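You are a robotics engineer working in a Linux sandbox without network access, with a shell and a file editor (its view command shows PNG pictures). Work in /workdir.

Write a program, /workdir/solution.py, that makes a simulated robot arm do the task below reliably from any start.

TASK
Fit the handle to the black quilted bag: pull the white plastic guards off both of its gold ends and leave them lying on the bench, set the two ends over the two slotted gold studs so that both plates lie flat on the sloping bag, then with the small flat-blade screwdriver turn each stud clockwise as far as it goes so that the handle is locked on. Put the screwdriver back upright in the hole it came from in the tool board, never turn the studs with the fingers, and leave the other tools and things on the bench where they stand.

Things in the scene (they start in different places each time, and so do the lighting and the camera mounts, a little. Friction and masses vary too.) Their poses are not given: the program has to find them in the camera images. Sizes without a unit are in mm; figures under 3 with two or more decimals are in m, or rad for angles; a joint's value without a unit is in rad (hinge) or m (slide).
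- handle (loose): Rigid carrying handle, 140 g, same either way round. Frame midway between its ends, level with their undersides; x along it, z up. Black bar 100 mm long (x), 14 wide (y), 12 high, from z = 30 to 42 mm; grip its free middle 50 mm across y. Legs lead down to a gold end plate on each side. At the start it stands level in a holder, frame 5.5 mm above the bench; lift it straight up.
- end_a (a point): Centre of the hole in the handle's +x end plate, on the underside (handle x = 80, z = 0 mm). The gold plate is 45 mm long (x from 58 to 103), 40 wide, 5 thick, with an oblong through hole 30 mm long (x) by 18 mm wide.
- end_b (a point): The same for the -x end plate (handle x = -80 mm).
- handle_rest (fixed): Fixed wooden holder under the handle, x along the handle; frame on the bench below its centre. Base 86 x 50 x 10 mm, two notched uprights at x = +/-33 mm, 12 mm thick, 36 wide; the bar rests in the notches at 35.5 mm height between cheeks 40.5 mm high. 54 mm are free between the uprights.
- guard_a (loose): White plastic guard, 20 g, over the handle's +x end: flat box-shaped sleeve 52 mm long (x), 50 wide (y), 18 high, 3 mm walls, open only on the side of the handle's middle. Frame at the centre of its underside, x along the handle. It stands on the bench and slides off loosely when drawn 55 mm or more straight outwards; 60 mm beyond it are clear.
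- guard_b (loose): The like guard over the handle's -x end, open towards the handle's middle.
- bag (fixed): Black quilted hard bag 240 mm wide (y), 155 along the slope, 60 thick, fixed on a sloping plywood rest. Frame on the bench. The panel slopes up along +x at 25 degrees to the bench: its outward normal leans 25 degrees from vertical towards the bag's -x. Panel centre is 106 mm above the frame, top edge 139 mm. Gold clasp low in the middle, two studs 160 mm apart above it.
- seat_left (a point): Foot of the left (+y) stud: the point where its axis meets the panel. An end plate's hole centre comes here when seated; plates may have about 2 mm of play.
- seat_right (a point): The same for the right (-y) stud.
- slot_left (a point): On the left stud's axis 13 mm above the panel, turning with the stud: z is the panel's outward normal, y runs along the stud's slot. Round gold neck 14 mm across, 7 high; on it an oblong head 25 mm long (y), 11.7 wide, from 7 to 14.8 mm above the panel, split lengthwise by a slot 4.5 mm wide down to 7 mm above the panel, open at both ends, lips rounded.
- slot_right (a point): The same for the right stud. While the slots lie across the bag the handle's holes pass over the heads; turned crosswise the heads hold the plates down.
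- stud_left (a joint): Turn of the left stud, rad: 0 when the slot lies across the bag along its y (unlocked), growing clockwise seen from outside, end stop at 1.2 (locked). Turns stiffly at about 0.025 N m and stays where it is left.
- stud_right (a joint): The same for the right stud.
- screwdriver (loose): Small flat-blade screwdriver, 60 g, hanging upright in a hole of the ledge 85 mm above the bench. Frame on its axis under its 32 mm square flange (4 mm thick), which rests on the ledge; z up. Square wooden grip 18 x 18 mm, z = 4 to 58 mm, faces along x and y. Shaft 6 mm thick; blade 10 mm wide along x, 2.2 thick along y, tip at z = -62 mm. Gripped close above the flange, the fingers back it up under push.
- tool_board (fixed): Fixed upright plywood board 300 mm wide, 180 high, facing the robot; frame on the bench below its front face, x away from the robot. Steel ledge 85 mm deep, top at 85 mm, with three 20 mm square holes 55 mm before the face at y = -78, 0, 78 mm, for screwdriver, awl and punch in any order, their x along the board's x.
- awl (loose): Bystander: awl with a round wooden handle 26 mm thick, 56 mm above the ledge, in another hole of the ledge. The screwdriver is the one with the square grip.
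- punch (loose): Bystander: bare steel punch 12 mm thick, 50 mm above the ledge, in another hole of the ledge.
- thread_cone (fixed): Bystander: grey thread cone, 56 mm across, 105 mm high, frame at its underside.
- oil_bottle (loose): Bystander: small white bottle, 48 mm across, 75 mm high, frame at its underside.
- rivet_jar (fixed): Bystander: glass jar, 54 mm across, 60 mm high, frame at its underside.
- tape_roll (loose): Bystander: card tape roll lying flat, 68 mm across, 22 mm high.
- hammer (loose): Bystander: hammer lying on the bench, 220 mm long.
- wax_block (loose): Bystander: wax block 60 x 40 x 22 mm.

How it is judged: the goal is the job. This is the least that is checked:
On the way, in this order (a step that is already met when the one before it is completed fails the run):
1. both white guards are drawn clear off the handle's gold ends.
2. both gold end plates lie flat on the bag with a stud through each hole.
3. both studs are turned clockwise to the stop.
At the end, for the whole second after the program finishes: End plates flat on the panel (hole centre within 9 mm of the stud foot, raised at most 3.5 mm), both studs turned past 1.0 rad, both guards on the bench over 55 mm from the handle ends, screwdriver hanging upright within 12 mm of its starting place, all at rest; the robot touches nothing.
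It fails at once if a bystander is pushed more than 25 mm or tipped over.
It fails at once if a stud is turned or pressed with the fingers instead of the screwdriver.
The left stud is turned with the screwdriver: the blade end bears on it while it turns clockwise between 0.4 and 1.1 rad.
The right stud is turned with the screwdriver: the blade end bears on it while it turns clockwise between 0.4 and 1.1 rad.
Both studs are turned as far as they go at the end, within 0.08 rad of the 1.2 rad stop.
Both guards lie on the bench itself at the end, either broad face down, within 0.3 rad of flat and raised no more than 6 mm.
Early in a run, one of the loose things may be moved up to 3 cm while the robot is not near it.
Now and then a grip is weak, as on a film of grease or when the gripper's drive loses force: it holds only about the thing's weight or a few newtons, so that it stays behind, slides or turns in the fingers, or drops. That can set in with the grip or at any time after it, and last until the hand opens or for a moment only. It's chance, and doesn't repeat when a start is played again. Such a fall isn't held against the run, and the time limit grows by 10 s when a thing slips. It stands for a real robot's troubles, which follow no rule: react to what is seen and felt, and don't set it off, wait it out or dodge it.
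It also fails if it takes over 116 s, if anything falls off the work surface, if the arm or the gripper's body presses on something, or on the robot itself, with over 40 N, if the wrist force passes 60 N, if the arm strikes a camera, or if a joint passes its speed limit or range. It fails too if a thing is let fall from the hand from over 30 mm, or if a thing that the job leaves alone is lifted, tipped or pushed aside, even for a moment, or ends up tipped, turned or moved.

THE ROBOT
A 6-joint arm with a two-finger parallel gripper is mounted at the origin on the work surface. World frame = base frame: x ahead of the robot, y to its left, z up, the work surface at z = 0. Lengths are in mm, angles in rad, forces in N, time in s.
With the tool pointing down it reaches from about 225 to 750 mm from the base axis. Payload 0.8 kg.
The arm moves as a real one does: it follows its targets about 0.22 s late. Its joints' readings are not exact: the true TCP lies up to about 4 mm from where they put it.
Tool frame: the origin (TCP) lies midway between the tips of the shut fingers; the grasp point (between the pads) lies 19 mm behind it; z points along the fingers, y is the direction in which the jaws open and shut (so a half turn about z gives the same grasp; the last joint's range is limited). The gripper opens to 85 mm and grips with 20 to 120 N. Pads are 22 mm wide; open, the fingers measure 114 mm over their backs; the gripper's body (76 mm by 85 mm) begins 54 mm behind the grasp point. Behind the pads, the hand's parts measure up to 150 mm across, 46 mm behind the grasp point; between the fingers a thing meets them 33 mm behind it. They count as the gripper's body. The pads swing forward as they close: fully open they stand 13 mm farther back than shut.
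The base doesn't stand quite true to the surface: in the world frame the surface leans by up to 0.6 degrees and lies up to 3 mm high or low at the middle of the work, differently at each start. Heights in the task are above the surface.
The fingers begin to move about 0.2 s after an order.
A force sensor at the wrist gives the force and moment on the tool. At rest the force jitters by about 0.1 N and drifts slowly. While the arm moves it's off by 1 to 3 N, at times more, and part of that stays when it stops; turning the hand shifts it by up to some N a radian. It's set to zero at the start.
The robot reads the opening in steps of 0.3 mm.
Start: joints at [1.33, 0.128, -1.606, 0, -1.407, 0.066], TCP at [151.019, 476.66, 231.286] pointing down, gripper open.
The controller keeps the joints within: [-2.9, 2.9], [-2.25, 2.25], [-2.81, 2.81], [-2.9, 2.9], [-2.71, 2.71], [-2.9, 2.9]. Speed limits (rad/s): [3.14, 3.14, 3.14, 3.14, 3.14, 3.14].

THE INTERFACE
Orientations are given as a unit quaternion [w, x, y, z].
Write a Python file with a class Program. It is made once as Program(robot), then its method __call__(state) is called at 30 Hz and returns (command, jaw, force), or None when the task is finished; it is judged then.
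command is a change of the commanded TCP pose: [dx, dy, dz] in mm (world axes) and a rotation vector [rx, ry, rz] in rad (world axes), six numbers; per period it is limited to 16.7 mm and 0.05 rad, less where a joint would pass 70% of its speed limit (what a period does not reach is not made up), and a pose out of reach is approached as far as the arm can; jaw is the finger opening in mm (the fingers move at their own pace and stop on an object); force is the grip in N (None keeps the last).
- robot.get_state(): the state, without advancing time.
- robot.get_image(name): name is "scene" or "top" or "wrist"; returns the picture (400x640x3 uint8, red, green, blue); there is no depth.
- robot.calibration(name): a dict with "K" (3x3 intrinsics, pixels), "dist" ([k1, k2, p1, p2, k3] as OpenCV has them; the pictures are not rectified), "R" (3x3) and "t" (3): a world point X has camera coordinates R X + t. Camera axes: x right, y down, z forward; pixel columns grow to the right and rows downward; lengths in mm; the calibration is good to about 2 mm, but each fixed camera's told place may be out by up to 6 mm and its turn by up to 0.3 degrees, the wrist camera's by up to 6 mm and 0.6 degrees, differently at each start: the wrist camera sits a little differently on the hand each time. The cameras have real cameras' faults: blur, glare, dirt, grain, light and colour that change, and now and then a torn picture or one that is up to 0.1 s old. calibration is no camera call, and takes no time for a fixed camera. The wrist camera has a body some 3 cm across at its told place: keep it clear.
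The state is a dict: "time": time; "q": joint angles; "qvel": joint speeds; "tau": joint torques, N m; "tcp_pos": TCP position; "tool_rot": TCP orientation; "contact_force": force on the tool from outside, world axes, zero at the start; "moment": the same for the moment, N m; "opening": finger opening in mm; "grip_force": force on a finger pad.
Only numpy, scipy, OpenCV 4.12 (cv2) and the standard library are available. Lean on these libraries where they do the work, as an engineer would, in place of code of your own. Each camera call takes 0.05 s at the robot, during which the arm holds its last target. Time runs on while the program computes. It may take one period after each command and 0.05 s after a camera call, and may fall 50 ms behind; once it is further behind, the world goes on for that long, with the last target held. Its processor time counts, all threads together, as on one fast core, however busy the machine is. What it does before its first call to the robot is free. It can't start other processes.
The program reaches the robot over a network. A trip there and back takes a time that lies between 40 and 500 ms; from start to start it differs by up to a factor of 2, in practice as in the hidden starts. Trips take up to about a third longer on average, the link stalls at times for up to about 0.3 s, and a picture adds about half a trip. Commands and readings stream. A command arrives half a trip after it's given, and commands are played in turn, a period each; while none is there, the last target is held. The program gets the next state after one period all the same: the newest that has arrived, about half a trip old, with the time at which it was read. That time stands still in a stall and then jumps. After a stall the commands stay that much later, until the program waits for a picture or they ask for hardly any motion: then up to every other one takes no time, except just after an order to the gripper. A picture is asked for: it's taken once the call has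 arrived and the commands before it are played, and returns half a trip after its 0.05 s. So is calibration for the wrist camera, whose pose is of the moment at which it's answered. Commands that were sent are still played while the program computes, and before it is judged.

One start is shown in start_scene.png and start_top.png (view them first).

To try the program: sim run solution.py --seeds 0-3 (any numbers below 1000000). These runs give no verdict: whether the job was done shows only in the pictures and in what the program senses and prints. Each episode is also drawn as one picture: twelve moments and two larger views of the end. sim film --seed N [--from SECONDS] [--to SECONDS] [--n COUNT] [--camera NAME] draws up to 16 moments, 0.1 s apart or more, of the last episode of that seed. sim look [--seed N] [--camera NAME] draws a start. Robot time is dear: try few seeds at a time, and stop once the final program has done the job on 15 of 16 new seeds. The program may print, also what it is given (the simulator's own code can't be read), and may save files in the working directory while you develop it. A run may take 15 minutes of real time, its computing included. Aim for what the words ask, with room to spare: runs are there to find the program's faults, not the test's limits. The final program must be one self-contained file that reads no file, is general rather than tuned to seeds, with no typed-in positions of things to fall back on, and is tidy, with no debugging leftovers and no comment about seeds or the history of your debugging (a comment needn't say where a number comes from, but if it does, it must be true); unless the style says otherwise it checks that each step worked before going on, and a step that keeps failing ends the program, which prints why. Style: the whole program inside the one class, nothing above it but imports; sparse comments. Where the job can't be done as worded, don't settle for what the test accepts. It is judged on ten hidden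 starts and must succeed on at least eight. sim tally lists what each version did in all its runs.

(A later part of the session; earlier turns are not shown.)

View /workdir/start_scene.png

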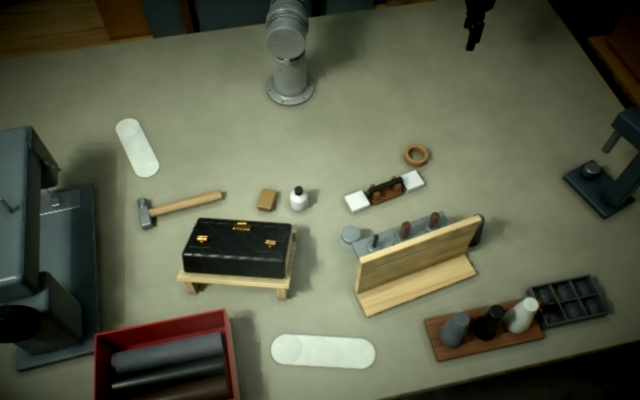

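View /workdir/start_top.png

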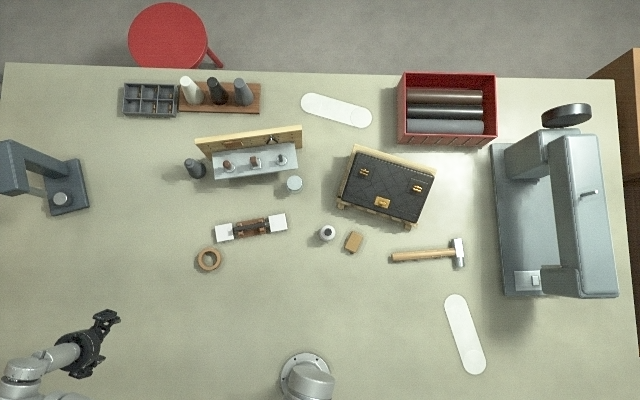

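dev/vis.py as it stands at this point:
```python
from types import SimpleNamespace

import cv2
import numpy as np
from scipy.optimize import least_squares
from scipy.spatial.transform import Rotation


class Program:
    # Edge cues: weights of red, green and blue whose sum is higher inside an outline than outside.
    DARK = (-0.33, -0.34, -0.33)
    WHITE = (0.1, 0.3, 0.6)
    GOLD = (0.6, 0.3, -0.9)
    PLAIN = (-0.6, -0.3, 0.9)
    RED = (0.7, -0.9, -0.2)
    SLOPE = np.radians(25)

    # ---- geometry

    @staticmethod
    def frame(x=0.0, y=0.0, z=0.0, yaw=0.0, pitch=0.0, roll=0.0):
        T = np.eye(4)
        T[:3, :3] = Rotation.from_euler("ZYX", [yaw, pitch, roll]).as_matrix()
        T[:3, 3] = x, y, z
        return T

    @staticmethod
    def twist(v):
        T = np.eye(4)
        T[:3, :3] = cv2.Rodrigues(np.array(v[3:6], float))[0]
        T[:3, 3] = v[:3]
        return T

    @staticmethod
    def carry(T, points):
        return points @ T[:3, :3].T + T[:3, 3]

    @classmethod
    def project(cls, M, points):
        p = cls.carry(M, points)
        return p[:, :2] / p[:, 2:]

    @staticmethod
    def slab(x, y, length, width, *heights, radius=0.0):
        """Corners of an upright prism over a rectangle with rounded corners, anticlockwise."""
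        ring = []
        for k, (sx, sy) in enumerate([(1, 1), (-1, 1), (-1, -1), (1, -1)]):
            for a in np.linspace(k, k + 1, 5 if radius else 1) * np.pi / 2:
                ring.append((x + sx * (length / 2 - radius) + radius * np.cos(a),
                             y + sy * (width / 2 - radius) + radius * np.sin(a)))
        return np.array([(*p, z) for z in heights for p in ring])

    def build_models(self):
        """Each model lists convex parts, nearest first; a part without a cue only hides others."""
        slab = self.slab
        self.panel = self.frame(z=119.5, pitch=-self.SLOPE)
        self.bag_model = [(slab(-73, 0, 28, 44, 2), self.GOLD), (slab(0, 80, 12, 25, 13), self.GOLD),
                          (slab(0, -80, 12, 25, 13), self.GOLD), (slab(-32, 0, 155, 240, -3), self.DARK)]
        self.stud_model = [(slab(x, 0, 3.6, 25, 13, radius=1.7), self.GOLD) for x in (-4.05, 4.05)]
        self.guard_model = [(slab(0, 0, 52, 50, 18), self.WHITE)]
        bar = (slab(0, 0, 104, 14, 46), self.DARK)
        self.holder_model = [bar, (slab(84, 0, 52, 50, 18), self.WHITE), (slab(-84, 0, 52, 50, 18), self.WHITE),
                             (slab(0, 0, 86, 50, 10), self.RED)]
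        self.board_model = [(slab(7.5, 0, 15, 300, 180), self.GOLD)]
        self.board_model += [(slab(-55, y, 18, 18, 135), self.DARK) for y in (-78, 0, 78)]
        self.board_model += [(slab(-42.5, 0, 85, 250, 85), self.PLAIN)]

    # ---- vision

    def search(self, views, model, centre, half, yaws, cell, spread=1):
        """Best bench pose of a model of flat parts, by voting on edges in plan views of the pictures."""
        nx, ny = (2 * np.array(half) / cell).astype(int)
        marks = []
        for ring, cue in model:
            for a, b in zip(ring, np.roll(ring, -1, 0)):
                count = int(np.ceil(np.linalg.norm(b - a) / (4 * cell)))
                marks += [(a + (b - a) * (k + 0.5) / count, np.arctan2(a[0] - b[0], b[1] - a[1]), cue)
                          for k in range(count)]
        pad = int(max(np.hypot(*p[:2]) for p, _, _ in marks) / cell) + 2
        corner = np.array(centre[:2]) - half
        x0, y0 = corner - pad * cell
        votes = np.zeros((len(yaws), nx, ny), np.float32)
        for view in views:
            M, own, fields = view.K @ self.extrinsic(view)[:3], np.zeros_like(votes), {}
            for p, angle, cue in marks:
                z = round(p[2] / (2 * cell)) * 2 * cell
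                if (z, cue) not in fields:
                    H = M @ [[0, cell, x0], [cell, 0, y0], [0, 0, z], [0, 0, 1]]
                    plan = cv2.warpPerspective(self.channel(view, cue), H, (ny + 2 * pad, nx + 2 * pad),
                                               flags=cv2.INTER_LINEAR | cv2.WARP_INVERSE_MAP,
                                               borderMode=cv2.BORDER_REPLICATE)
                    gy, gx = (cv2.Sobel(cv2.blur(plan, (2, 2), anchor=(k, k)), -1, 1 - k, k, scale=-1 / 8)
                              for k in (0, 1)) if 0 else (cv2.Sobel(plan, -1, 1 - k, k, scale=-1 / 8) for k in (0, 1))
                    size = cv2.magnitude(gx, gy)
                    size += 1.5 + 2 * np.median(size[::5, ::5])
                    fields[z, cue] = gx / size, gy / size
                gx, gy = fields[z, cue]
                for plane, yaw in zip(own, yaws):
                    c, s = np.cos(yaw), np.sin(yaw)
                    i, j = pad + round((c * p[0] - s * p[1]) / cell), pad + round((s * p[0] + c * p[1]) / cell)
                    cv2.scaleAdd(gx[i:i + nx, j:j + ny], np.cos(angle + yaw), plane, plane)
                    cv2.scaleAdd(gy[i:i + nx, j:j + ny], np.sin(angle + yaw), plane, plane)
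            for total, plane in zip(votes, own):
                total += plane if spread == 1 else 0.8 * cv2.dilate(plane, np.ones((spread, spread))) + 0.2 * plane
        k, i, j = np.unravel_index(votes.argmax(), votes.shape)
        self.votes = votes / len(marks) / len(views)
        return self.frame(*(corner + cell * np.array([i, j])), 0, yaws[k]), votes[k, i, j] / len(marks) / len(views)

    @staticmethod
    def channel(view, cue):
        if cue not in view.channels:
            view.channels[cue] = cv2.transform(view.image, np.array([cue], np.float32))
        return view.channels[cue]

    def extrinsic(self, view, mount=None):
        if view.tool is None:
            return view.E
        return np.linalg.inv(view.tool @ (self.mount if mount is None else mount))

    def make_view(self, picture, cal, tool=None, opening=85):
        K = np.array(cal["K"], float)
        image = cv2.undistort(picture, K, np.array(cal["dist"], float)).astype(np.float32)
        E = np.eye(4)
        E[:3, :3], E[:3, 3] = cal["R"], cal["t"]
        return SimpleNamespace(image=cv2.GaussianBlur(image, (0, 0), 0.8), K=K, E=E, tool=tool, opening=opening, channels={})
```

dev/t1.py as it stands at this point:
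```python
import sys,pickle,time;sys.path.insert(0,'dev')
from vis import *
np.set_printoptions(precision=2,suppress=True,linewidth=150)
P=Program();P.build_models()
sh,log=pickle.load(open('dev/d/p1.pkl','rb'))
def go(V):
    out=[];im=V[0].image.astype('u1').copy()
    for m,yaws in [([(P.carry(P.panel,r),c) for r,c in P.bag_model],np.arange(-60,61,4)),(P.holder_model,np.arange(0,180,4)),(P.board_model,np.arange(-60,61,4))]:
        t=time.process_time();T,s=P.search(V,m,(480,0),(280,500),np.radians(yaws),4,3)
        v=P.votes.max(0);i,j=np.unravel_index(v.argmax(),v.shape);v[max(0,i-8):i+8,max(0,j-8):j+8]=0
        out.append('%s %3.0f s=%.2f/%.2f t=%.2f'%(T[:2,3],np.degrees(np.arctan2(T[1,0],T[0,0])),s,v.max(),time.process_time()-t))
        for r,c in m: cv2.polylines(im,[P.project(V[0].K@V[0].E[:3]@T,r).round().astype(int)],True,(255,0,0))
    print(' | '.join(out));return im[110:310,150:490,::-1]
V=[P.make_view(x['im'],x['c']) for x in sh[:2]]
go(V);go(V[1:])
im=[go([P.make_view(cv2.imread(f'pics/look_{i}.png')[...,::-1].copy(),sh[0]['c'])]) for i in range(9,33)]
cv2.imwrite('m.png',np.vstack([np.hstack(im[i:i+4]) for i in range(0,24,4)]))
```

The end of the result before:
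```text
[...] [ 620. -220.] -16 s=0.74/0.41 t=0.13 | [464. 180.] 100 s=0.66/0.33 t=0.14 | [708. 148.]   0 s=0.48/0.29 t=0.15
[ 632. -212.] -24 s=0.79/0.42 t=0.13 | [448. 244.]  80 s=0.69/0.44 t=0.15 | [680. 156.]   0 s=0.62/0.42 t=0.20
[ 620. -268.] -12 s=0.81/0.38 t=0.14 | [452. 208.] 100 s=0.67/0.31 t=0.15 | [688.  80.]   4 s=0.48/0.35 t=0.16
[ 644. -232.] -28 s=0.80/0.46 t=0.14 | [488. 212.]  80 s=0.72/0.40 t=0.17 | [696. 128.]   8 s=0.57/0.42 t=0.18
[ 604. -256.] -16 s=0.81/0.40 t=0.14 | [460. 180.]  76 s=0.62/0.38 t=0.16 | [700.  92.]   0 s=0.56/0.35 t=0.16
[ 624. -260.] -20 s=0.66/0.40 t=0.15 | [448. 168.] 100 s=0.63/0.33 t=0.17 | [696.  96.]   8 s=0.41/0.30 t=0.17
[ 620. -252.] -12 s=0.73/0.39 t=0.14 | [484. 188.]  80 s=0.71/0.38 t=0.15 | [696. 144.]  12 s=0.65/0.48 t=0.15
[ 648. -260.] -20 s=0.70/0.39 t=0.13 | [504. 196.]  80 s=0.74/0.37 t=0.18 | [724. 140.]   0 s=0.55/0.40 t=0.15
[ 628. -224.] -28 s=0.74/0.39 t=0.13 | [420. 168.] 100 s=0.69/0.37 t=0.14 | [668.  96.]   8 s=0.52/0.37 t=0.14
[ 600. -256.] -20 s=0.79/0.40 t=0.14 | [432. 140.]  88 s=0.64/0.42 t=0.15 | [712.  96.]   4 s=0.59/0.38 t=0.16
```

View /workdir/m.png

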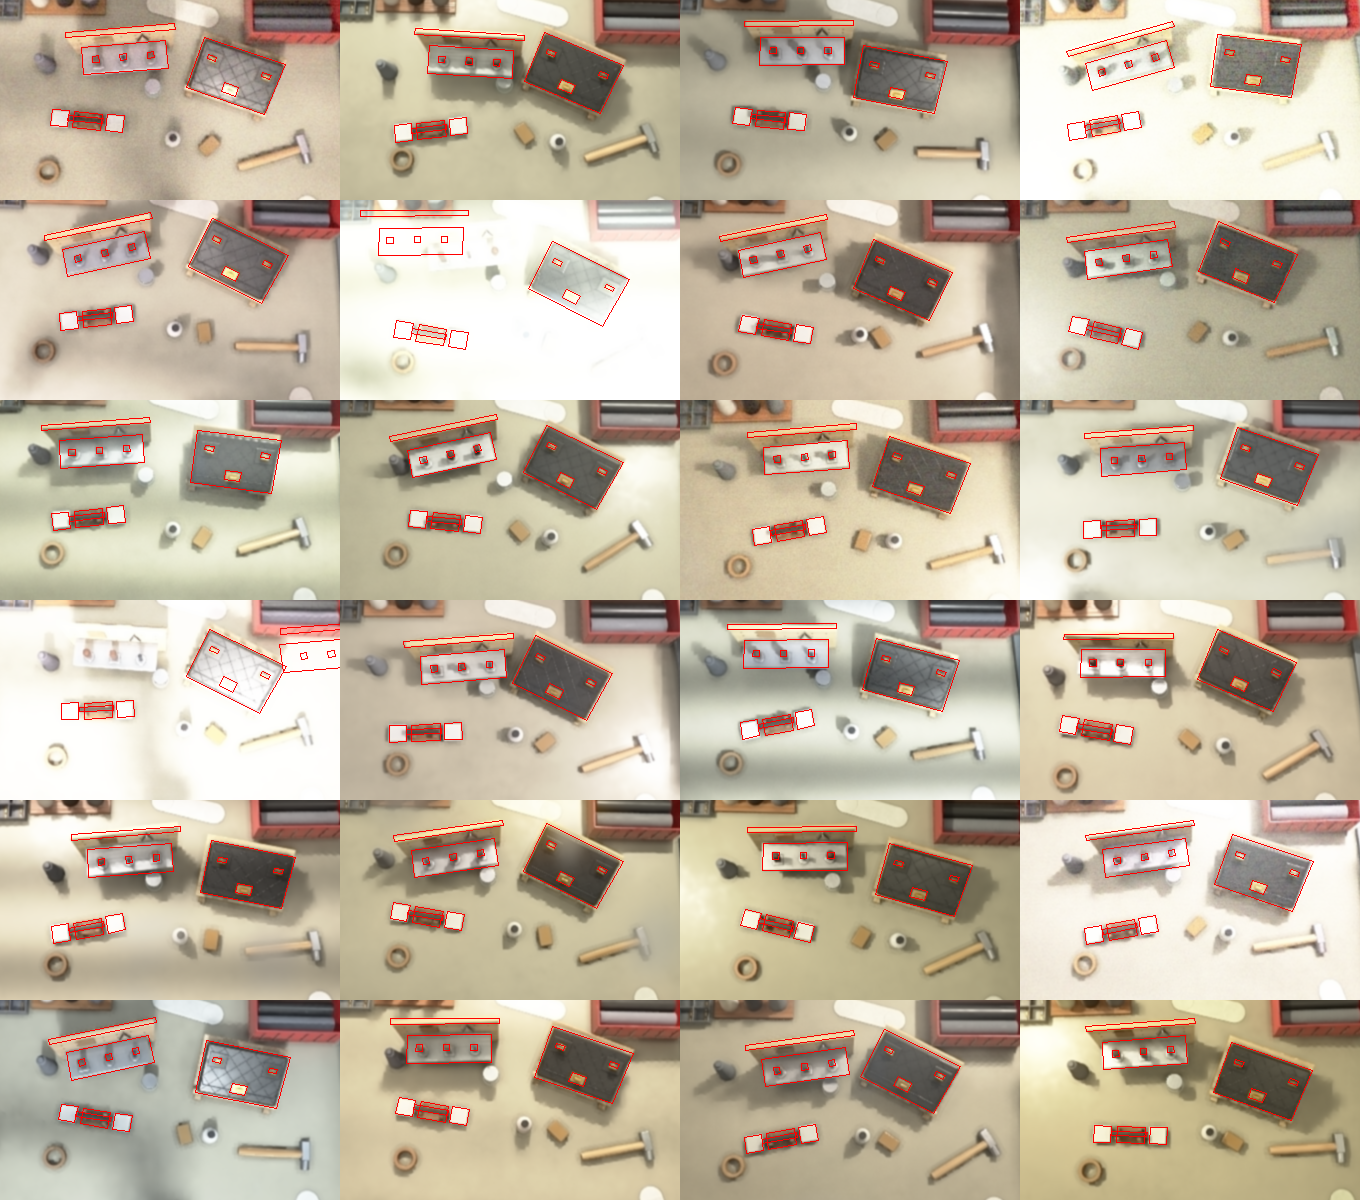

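```bash
cd /workdir; python3 - <<'E'
s=open('dev/vis.py').read()
s=s.replace("""                    gy, gx = (cv2.Sobel(cv2.blur(plan, (2, 2), anchor=(k, k)), -1, 1 - k, k, scale=-1 / 8)
                              for k in (0, 1)) if 0 else (cv2.Sobel(plan, -1, 1 - k, k, scale=-1 / 8) for k in (0, 1))
""","""                    gy, gx = (cv2.Sobel(plan, -1, 1 - k, k, scale=-1 / 8) for k in (0, 1))
""")
s+='''
    def outline(self, view, model, M, hand=True):
        """Visible silhouette samples: model points, pixels, outward normals and cues."""
        covers, found = [], []

        def hull(points, matrix):
            pixels = self.project(matrix, points)
            order = cv2.convexHull(pixels.astype(np.float32), returnPoints=False).ravel()
            side = np.roll(pixels[order], -1, 0) - pixels[order]
            length = np.linalg.norm(side, axis=1) + 1e-9
            return points[order], pixels[order], side[:, ::-1] * (1, -1) / length[:, None], length

        if hand and view.tool is not None:
            gap = view.opening / 2
            back = -13 * (view.opening / 85) ** 2
            in_hand = view.K @ np.linalg.inv(self.mount)[:3]
            for part in (self.slab(0, gap + 7, 24, 15, back, -50), self.slab(0, -gap - 7, 24, 15, back, -50),
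                         self.slab(0, gap + 20, 32, 54, back - 38, -80), self.slab(0, -gap - 20, 32, 54, back - 38, -80)):
                covers.append(hull(part, in_hand)[1:3])
        for points, cue in model:
            ring, pixels, normals, length = hull(points, M)
            if cue is not None:
                ends = np.cumsum(length)
                along = np.arange(1, ends[-1], np.clip(ends[-1] / 60, 2, 6))
                k = np.searchsorted(ends, along)
                at = ring[k] + (np.roll(ring, -1, 0) - ring)[k] * (1 - (ends[k] - along) / length[k])[:, None]
                uv = self.project(M, at)
                keep = np.all((uv > 6) & (uv < np.array(view.image.shape[1::-1]) - 7), 1)
                for corners, outward in covers:
                    keep &= (uv @ outward.T - np.sum(corners * outward, 1)).max(1) > 1.5
                found.append(np.c_[at, uv, normals[k], np.tile(cue, (len(k), 1))][keep])
            covers.append((pixels, normals))
        return np.split(np.vstack(found), [3, 5, 7], axis=1)

    @staticmethod
    def sample(view, pixels, cues):
        patch = cv2.remap(view.image, pixels.astype(np.float32), None, cv2.INTER_LINEAR, borderMode=cv2.BORDER_REPLICATE)
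        return np.einsum("ijk,ik->ij", patch, cues.astype(np.float32))

    def measure(self, view, model, M, slack, reach, hand):
        """The picture's edges next to a model's silhouette, which may first slide by `slack` pixels."""
        points, uv, normals, cues = self.outline(view, model, M, hand)
        if len(points) < 6:
            return None
        if slack:
            few = slice(None, None, len(points) // 80 + 1)
            steps = np.arange(-slack, slack + 0.1, 1.5)
            shifts = np.stack(np.meshgrid(steps, steps), -1).reshape(-1, 2)
            inner, outer = (self.sample(view, (uv + side * normals)[few, None] + shifts, cues[few]) for side in (-1.2, 1.2))
            uv = uv + shifts[np.sum((inner - outer) / (abs(inner - outer) + 20), 0).argmax()]
        steps = np.arange(-reach - 1, reach + 1.1, 0.5)
        profile = self.sample(view, uv[:, None] + normals[:, None] * steps[:, None], cues)
        fall, steps = profile[:, :-2] - profile[:, 2:], steps[1:-1]
        peak = (fall[:, 1:-1] >= fall[:, :-2]) & (fall[:, 1:-1] >= fall[:, 2:])
        k = 1 + np.argmax(peak * fall[:, 1:-1] / (1 + (steps[1:-1] / reach) ** 2), 1)
        rows = np.arange(len(k))
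        a, b, c = (fall[rows, k + d] for d in (-1, 0, 1))
        offset = steps[k] + np.clip(0.25 * (c - a) / np.maximum(2 * b - a - c, 1e-6), -0.25, 0.25)
        strength = np.maximum(b, 0) * peak[rows, k - 1]
        return points, normals, np.sum(uv * normals, 1) + offset, strength ** 2 / (strength ** 2 + 5 ** 2)

    def refine(self, sightings, place, spread, slack=0, start=None, reaches=(4, 3, 2)):
        """Fit parameters of prior `spread`; place(x) gives the camera-frame pose of each (view, model) sighting.

        Returns the parameters and, for each sighting, the share of its silhouette that lies on an edge.
        """
        spread = np.array(spread, float)
        x = np.zeros(len(spread)) if start is None else start / spread

        def misfits(x):
            for (view, _), T, edge in zip(sightings, place(x * spread), edges):
                if edge is None:
                    yield np.zeros(1), np.zeros(1)
                else:
                    yield np.sum(self.project(view.K @ T[:3], edge[0]) * edge[1], 1) - edge[2], edge[3]

        def residuals(x):
            return np.concatenate([x] + [np.arcsinh(2 * r) * w * 5 / np.sqrt(len(w) + 30) for r, w in misfits(x)])

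        for reach in reaches:
            edges = [self.measure(view, model, view.K @ T[:3], slack, reach, model is not self.finger_model)
                     for (view, model), T in zip(sightings, place(x * spread))]
            x, slack = least_squares(residuals, x, method="lm", ftol=1e-3, xtol=1e-3, max_nfev=8 * (len(x) + 1)).x, 0
        self.dbg = (sightings, place(x * spread), edges)
        return x * spread, np.array([np.mean(w * (abs(r) < 1.2)) for r, w in misfits(x)])
'''
s=s.replace('''        self.guard_model =''','''        pads = [slab(0, y, 22, 7.5, -13, -50.5) for y in (-46.25, 46.25)]
        self.finger_model = [(slab(0, y, 26, 30, -50, -70), None) for y in (-50, 50)]
        self.finger_model += [(slab(0, y, 14, 8, -19, -50), None) for y in (-53, 53)]
        self.finger_model += [(pad, self.DARK) for pad in pads]
        self.guard_model =''')
open('dev/vis.py','w').write(s)
E
cat > dev/show.py <<'E'
import cv2,numpy as np
def tiles(P,dbg=None,size=320):
    out=[]
    for (v,m),T,e in zip(*(dbg or P.dbg)):
        if e is None: continue
        uv=P.project(v.K@T[:3],e[0]);c=(uv.min(0)+uv.max(0))/2;w=np.ptp(uv,axis=0).max()/2+10;k=size/2/w
        A=np.array([[k,0,size/2-k*c[0]],[0,k,size/2-k*c[1]]])
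        im=cv2.warpAffine(np.ascontiguousarray(v.image[...,::-1]),A,(size,size),flags=cv2.INTER_CUBIC).clip(0,255).astype('u1')
        t=uv+e[1]*(e[2]-(uv*e[1]).sum(1))[:,None]
        for a,b,w in zip(uv,t,e[3]):
            if w>.4: cv2.circle(im,tuple((A@[*b,1]).round().astype(int)),1,(0,200,0),-1)
            cv2.circle(im,tuple((A@[*a,1]).round().astype(int)),1,(0,0,255),-1)
        out.append(im)
    return out
def sheet(t,n=6,f='m.png'):
    t=list(t)
    while len(t)%n: t.append(t[0]*0)
    cv2.imwrite(f,np.vstack([np.hstack(t[i:i+n]) for i in range(0,len(t),n)]))
E
cat > dev/t2.py <<'E'
import sys,pickle,time;sys.path.insert(0,'dev')
from vis import *;from show import *
np.set_printoptions(precision=2,suppress=True,linewidth=170)
P=Program();P.build_models()
sh,log=pickle.load(open('dev/d/p1.pkl','rb'))
V={}
for x in sh[2:]:
    T=np.eye(4);T[:3,:3]=Rotation.from_quat(x['st']['tool_rot'],scalar_first=True).as_matrix();T[:3,3]=x['st']['tcp_pos']
    V[x['tag']]=P.make_view(x['im'],x['c'],T,x['st']['opening'])
v=V['shut'];M0=P.mount=np.linalg.inv(v.E@v.tool)
u=np.array([1,1,1,57.3,57.3,57.3])
t=[]
for k in ('h1','h2','b1'):
    x,q=P.refine([(V[k],P.finger_model)],lambda x:[np.linalg.inv(P.twist(x)@M0)],[4,4,4,.005,.005,.005],slack=22);print(x*u,q);t+=tiles(P)
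xf=x
bag=P.frame(625,-245,0,np.radians(-28))@P.panel
for names,fing in [(['g%d'%i for i in range(7)],0),(['g%d'%i for i in range(7)],1),(['g0','g2','g5'],1),(['g0','g2'],1),(['g0','g3'],1)]:
    S=[(V[k],i) for k in names for i in (0,1) if i==0 and k in 'g0 g1 g2 g3 g4' or i==1 and k in 'g0 g4 g5 g6']
    def place(x):
        m=P.twist(x[:6])@M0;B=bag@P.twist(x[6:12]);st=[B@P.twist([0,y,0,0,0,-a]) for y,a in zip((80,-80),x[12:])]
        return [P.extrinsic(v,m)@st[i] for v,i in S]+[np.linalg.inv(m)]*fing
    P.mount=P.twist(xf)@M0
    t0=time.process_time()
    x,q=P.refine([(v,P.stud_model) for v,i in S]+[(V['h1'],P.finger_model)]*fing,place,[4,4,4,.006,.006,.006,10,10,10,.008,.008,.05,.05,.05],slack=20,start=np.r_[xf,np.zeros(8)])
    print(x[:6]*u,x[6:12]*u,x[12:]*57.3,q,time.process_time()-t0, 'tcp in cam',np.linalg.inv(P.twist(x[:6])@M0)[:3,3])
    if len(names)>5 and fing:t+=tiles(P)
sheet(t,5)
E
OMP_NUM_THREADS=1 python3 dev/t2.py
```

View /workdir/m.png

```text
[ 5.06 -1.81  1.46 -0.13  0.    0.15] [0.58]
[ 4.26 -1.92  2.52 -0.26  0.03  0.29] [0.52]
[ 4.75 -1.79  1.8  -0.19 -0.01  0.22] [0.55]
[ 2.89 -0.62  0.31  0.17 -0.1   0.31] [ 2.78 -1.25  1.1  -0.56  0.03 -0.82] [-0.4   2.98] [0.46 0.6  0.19 0.38 0.32 0.45 0.62 0.31 0.32] 0.3358882510000001 tcp in cam [ 22.77  34.49 160.  ]
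[ 3.78 -1.46  2.6  -0.22 -0.54  0.29] [ 2.74 -1.45 -1.64 -1.29  0.09 -0.59] [-1.24  3.19] [0.31 0.61 0.21 0.3  0.3  0.51 0.65 0.48 0.33 0.48] 0.42910979199999977 tcp in cam [ 23.63  36.06 158.14]
[ 4.18 -1.6   2.09 -0.07 -0.81  0.11] [ 2.38 -1.56 -4.74 -0.96  0.04 -0.53] [-0.23  3.34] [0.5  0.49 0.32 0.41 0.57] 0.2680985690000002 tcp in cam [ 23.75  36.28 158.77]
[ 4.77 -1.76  1.69 -0.29 -0.35  0.12] [ 2.59  0.44 -9.23 -0.26  0.02 -0.83] [-0.25  1.97] [0.5  0.32 0.36 0.58] 0.21054224600000015 tcp in cam [ 23.91  36.71 159.3 ]
[ 4.51 -1.75  1.84 -0.4  -0.71 -0.11] [ 3.75 -1.57 -0.43 -0.54  0.   -0.67] [0.83 2.56] [0.52 0.61 0.44 0.56] 0.223013114 tcp in cam [ 23.89  36.51 159.12]
```

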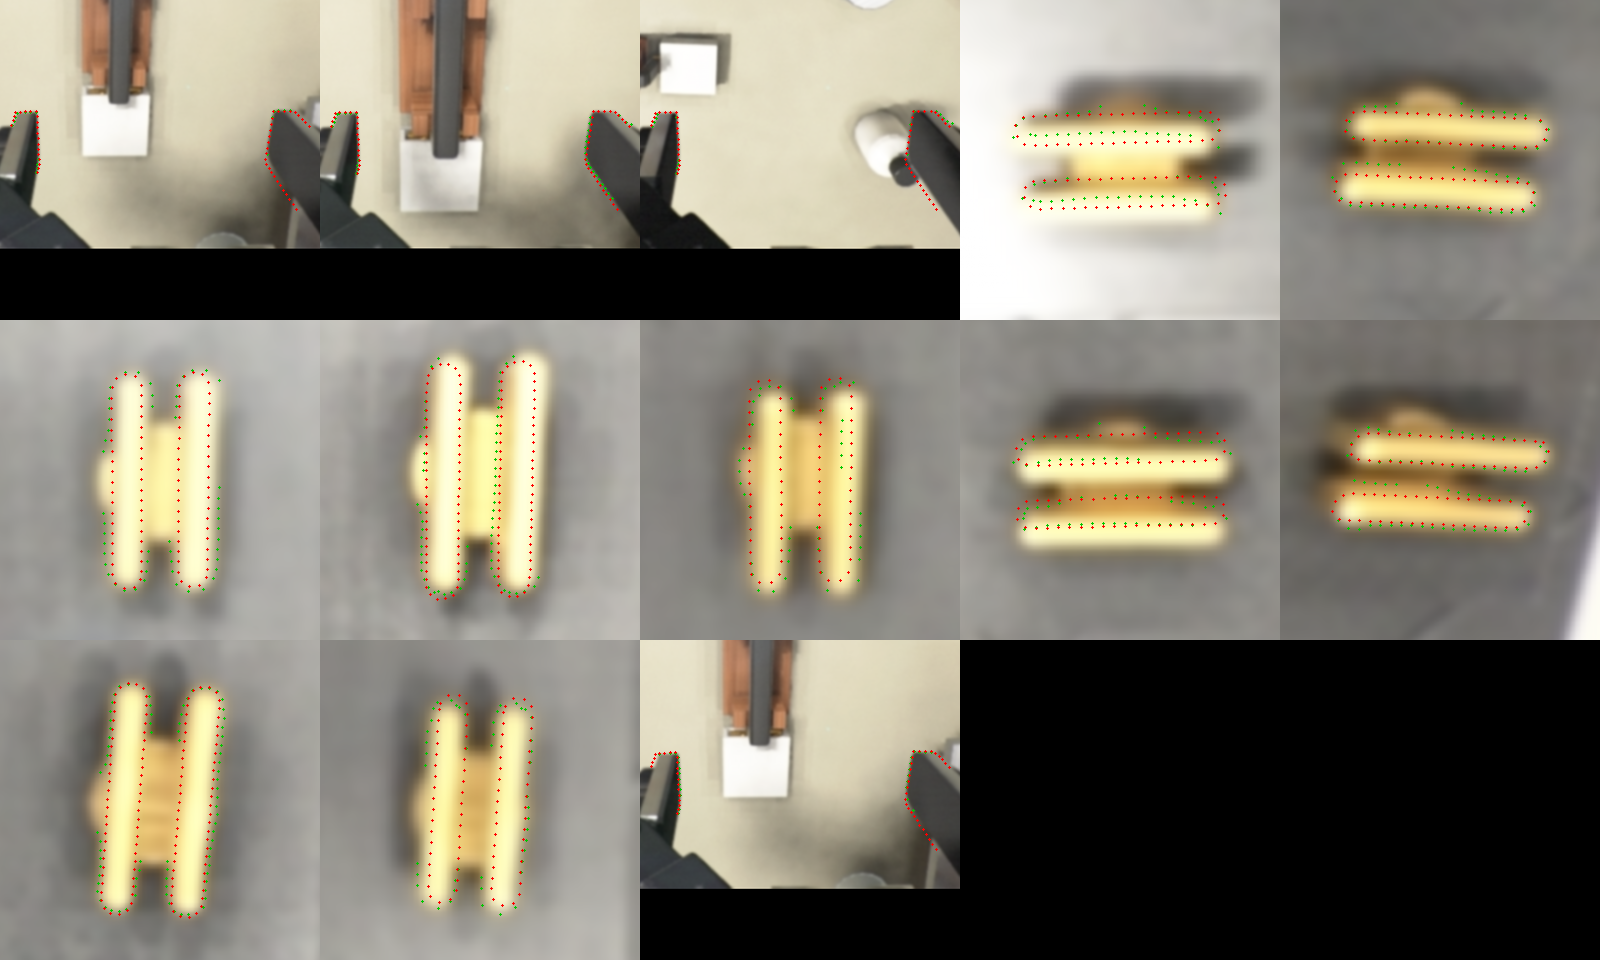

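```bash
cd /workdir; python3 - <<'E'
s=open('dev/vis.py').read()
s=s.replace("""        self.stud_model = [(slab(x, 0, 3.6, 25, 13, radius=1.7), self.GOLD) for x in (-4.05, 4.05)]
""","""        self.stud_model = [(np.vstack([slab(x, 0, 3.6, 25, 13, radius=1.7), slab(x, 0, 3.6, 22, 7),
                                       slab(x, 0, 1.6, 23, 14.6)]), self.BRASS) for x in (-4.05, 4.05)]
        self.stud_model.append((slab(0, 0, 14, 14, 2, 7, radius=6.99), self.BRASS))
""").replace("    PLAIN =","    BRASS = (0.9, 0.1, -0.6)\n    PLAIN =")
s=s.replace("""        for points, cue in model:
            ring, pixels, normals, length = hull(points, M)
            if cue is not None:
""","""        hulls = [hull(points, M) for points, _ in model]
        for i, ((ring, pixels, normals, length), (_, cue)) in enumerate(zip(hulls, model)):
            if cue is not None:
                others = [h[1:3] for j, h in enumerate(hulls) if j < i or j > i and model[j][1] == cue]
""").replace("in covers:\n","in covers + others:\n").replace("            covers.append((pixels, normals))\n","").replace(".max(1) > 1.5",".max(1) > 1")
s=s.replace("""        pads = [slab(0, y, 22, 7.5, -13, -50.5) for y in (-46.25, 46.25)]
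""","""        pads = [np.vstack([slab(0, y, 17, 7.5, -13), slab(0, y, 20.5, 7.5, -13.7), slab(0, y, 22, 7.5, -15.5, -50)])
                for y in (-46.25, 46.25)]
""")
open('dev/vis.py','w').write(s)
s=open('dev/t2.py').read()
s=s.replace("print(x*u,q);t+=tiles(P)","print(x*u,q);f=tiles(P,size=1600)[0][500:1100] if k=='h2' else locals().get('f')")+"cv2.imwrite('m.png',np.vstack([cv2.imread('m.png'),f]))\n"
open('dev/t2.py','w').write(s)
E
OMP_NUM_THREADS=1 python3 dev/t2.py
```

View /workdir/m.png

```text
[ 3.64 -1.83  1.73 -0.23  0.03  0.24] [0.57]
[ 3.7  -1.82  1.71 -0.22  0.06  0.25] [0.64]
[ 3.8  -1.79  1.65 -0.19  0.02  0.22] [0.63]
[ 2.8  -2.01  0.98 -0.46  0.3   0.27] [ 2.81 -0.75  3.51  0.23  0.21 -0.38] [0.43 4.24] [0.68 0.76 0.93 0.92 0.83 0.72 0.63 0.96 0.95] 0.25045582899999985 tcp in cam [ 24.17  34.61 159.33]
[ 3.   -1.87  2.44 -0.42  0.14  0.31] [ 2.81 -0.72  2.23  0.31  0.2  -0.45] [0.36 4.19] [0.67 0.76 0.93 0.9  0.81 0.74 0.65 0.9  0.95 0.62] 0.3116797939999998 tcp in cam [ 24.05  35.24 158.01]
[ 2.97 -1.86  2.36 -0.29  0.04  0.33] [ 2.69 -0.71  2.3   0.31  0.21 -0.4 ] [0.36 4.17] [0.66 0.78 0.94 0.95 0.66] 0.18896408799999875 tcp in cam [ 24.03  35.2  158.07]
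[ 3.44 -1.83  1.92 -0.16  0.05  0.31] [ 3.06 -0.3   2.42 -0.1   0.23 -0.21] [0.54 4.56] [0.7  0.77 0.94 0.67] 0.17246020500000014 tcp in cam [ 23.99  35.51 158.63]
[ 3.62 -1.83  1.76 -0.18  0.04  0.3 ] [ 3.27 -0.36  2.6  -0.07  0.08 -0.22] [0.42 4.56] [0.7  0.78 0.92 0.59] 0.16087161600000144 tcp in cam [ 24.    35.63 158.84]
```

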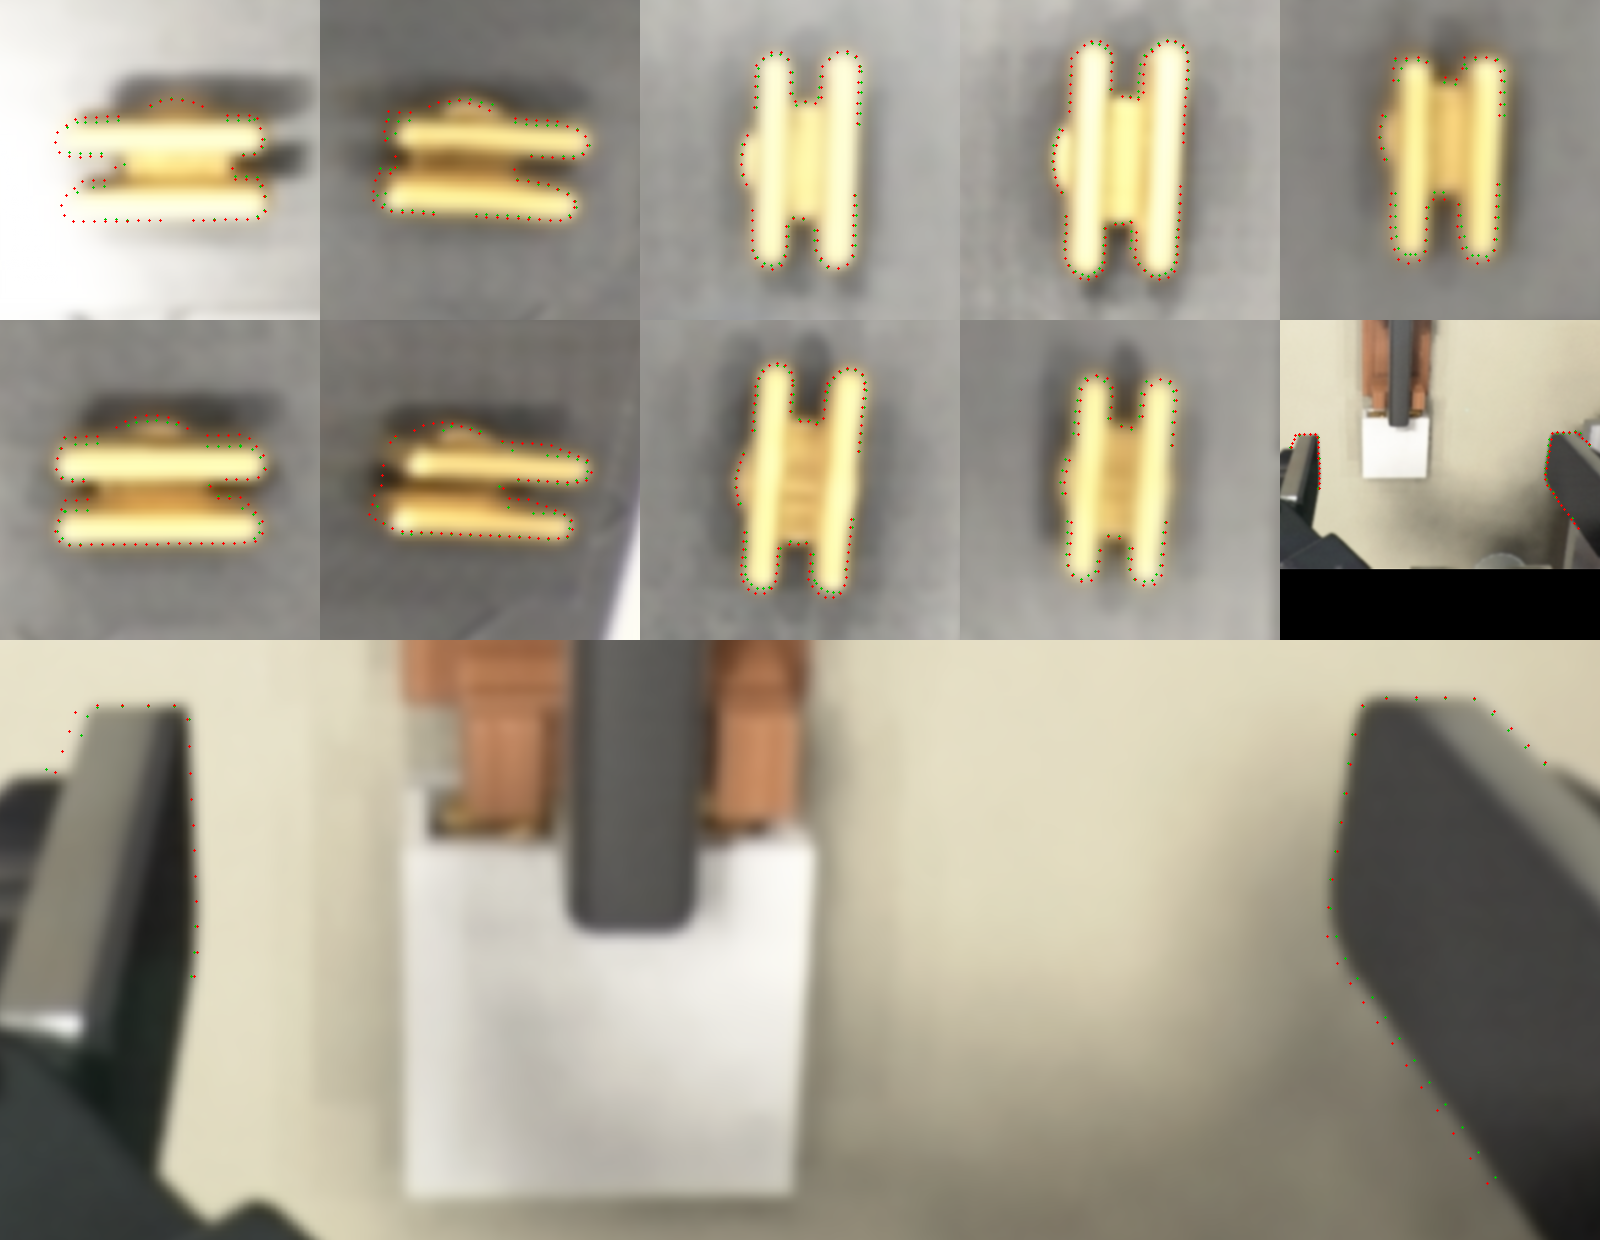

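```bash
cd /workdir; for s in $(seq 30 69); do sim look --seed $s --camera top; done >/dev/null; cat > dev/t3.py <<'E'
import sys,pickle,time;sys.path.insert(0,'dev')
from vis import *
np.set_printoptions(precision=0,suppress=True,linewidth=150)
P=Program();P.build_models()
sh,log=pickle.load(open('dev/d/p1.pkl','rb'))
rows=[]
for i in range(9,73):
    V=[P.make_view(cv2.imread(f'pics/look_{i}.png')[...,::-1].copy(),sh[0]['c'])]
    H,s=P.search(V,P.holder_model,(460,200),(100,120),np.radians(np.arange(70,112,2)),2)
    T,s2=P.search(V,[(P.slab(0,0,68,68,20,radius=33.9),P.RED)],(350,310),(70,90),[0],2)
    B,s3=P.search(V,P.board_model,(690,120),(60,90),np.radians(np.arange(-10,25,2)),2)
    t=(np.linalg.inv(H)@T)[:2,3]
    def cl(a,b): return np.hypot(max(a-t[0],t[0]-b,0),t[1]-40)-34
    ledge=min((np.linalg.inv(B)@H@[x,0,0,1])[0]*-1-85 for x in(-120,120))
    rows.append((cl(49,128),cl(73,153),i-3,*t,ledge,s*100,s2*100))
for r in sorted(rows)[:14]:print(np.array(r))
print(np.sort(np.array(rows)[:,5]))
E
python3 dev/t3.py
```

```text
[  4.   4.  35. 134.  78. 168.  71.  58.]
[  7.   7.  53. 125.  81. 143.  66.  65.]
[  8.  -6.  28. 160.  67. 142.  63.  54.]
[  9.   9.  11.  69.  83. 202.  44.  44.]
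[ 13.  13.   7.  88.  87. 137.  71.  66.]
[ 15.  14.  57. 138.  88. 146.  61.  62.]
[ 16.   3.  20. 163.  76. 133.  66.  57.]
[ 16.  15.  59. 140.  89. 143.  68.  62.]
[ 20.  20.  17. 122.  94. 141.  57.  78.]
[ 20.  20.  19.  90.  94. 128.  68.  64.]
[ 22.  22.  25. 123.  96. 151.  65.  61.]
[ 22.  11.  10. 164.  83. 115.  63.  63.]
[ 23.  21.  34. 141.  95. 118.  66.  58.]
[ 23.  23.  45.  81.  97. 129.  67.  71.]
[ 63.  67.  70.  87.  87.  93.  97.  98.  99. 100. 104. 106. 106. 107. 113. 115. 117. 117. 118. 118. 119. 121. 122. 123. 123. 125. 126. 126. 128.
 128. 129. 130. 130. 133. 133. 133. 134. 135. 135. 136. 136. 137. 140. 141. 141. 141. 142. 143. 143. 144. 145. 146. 146. 148. 150. 151. 151. 162.
 164. 168. 175. 179. 189. 202.]
```

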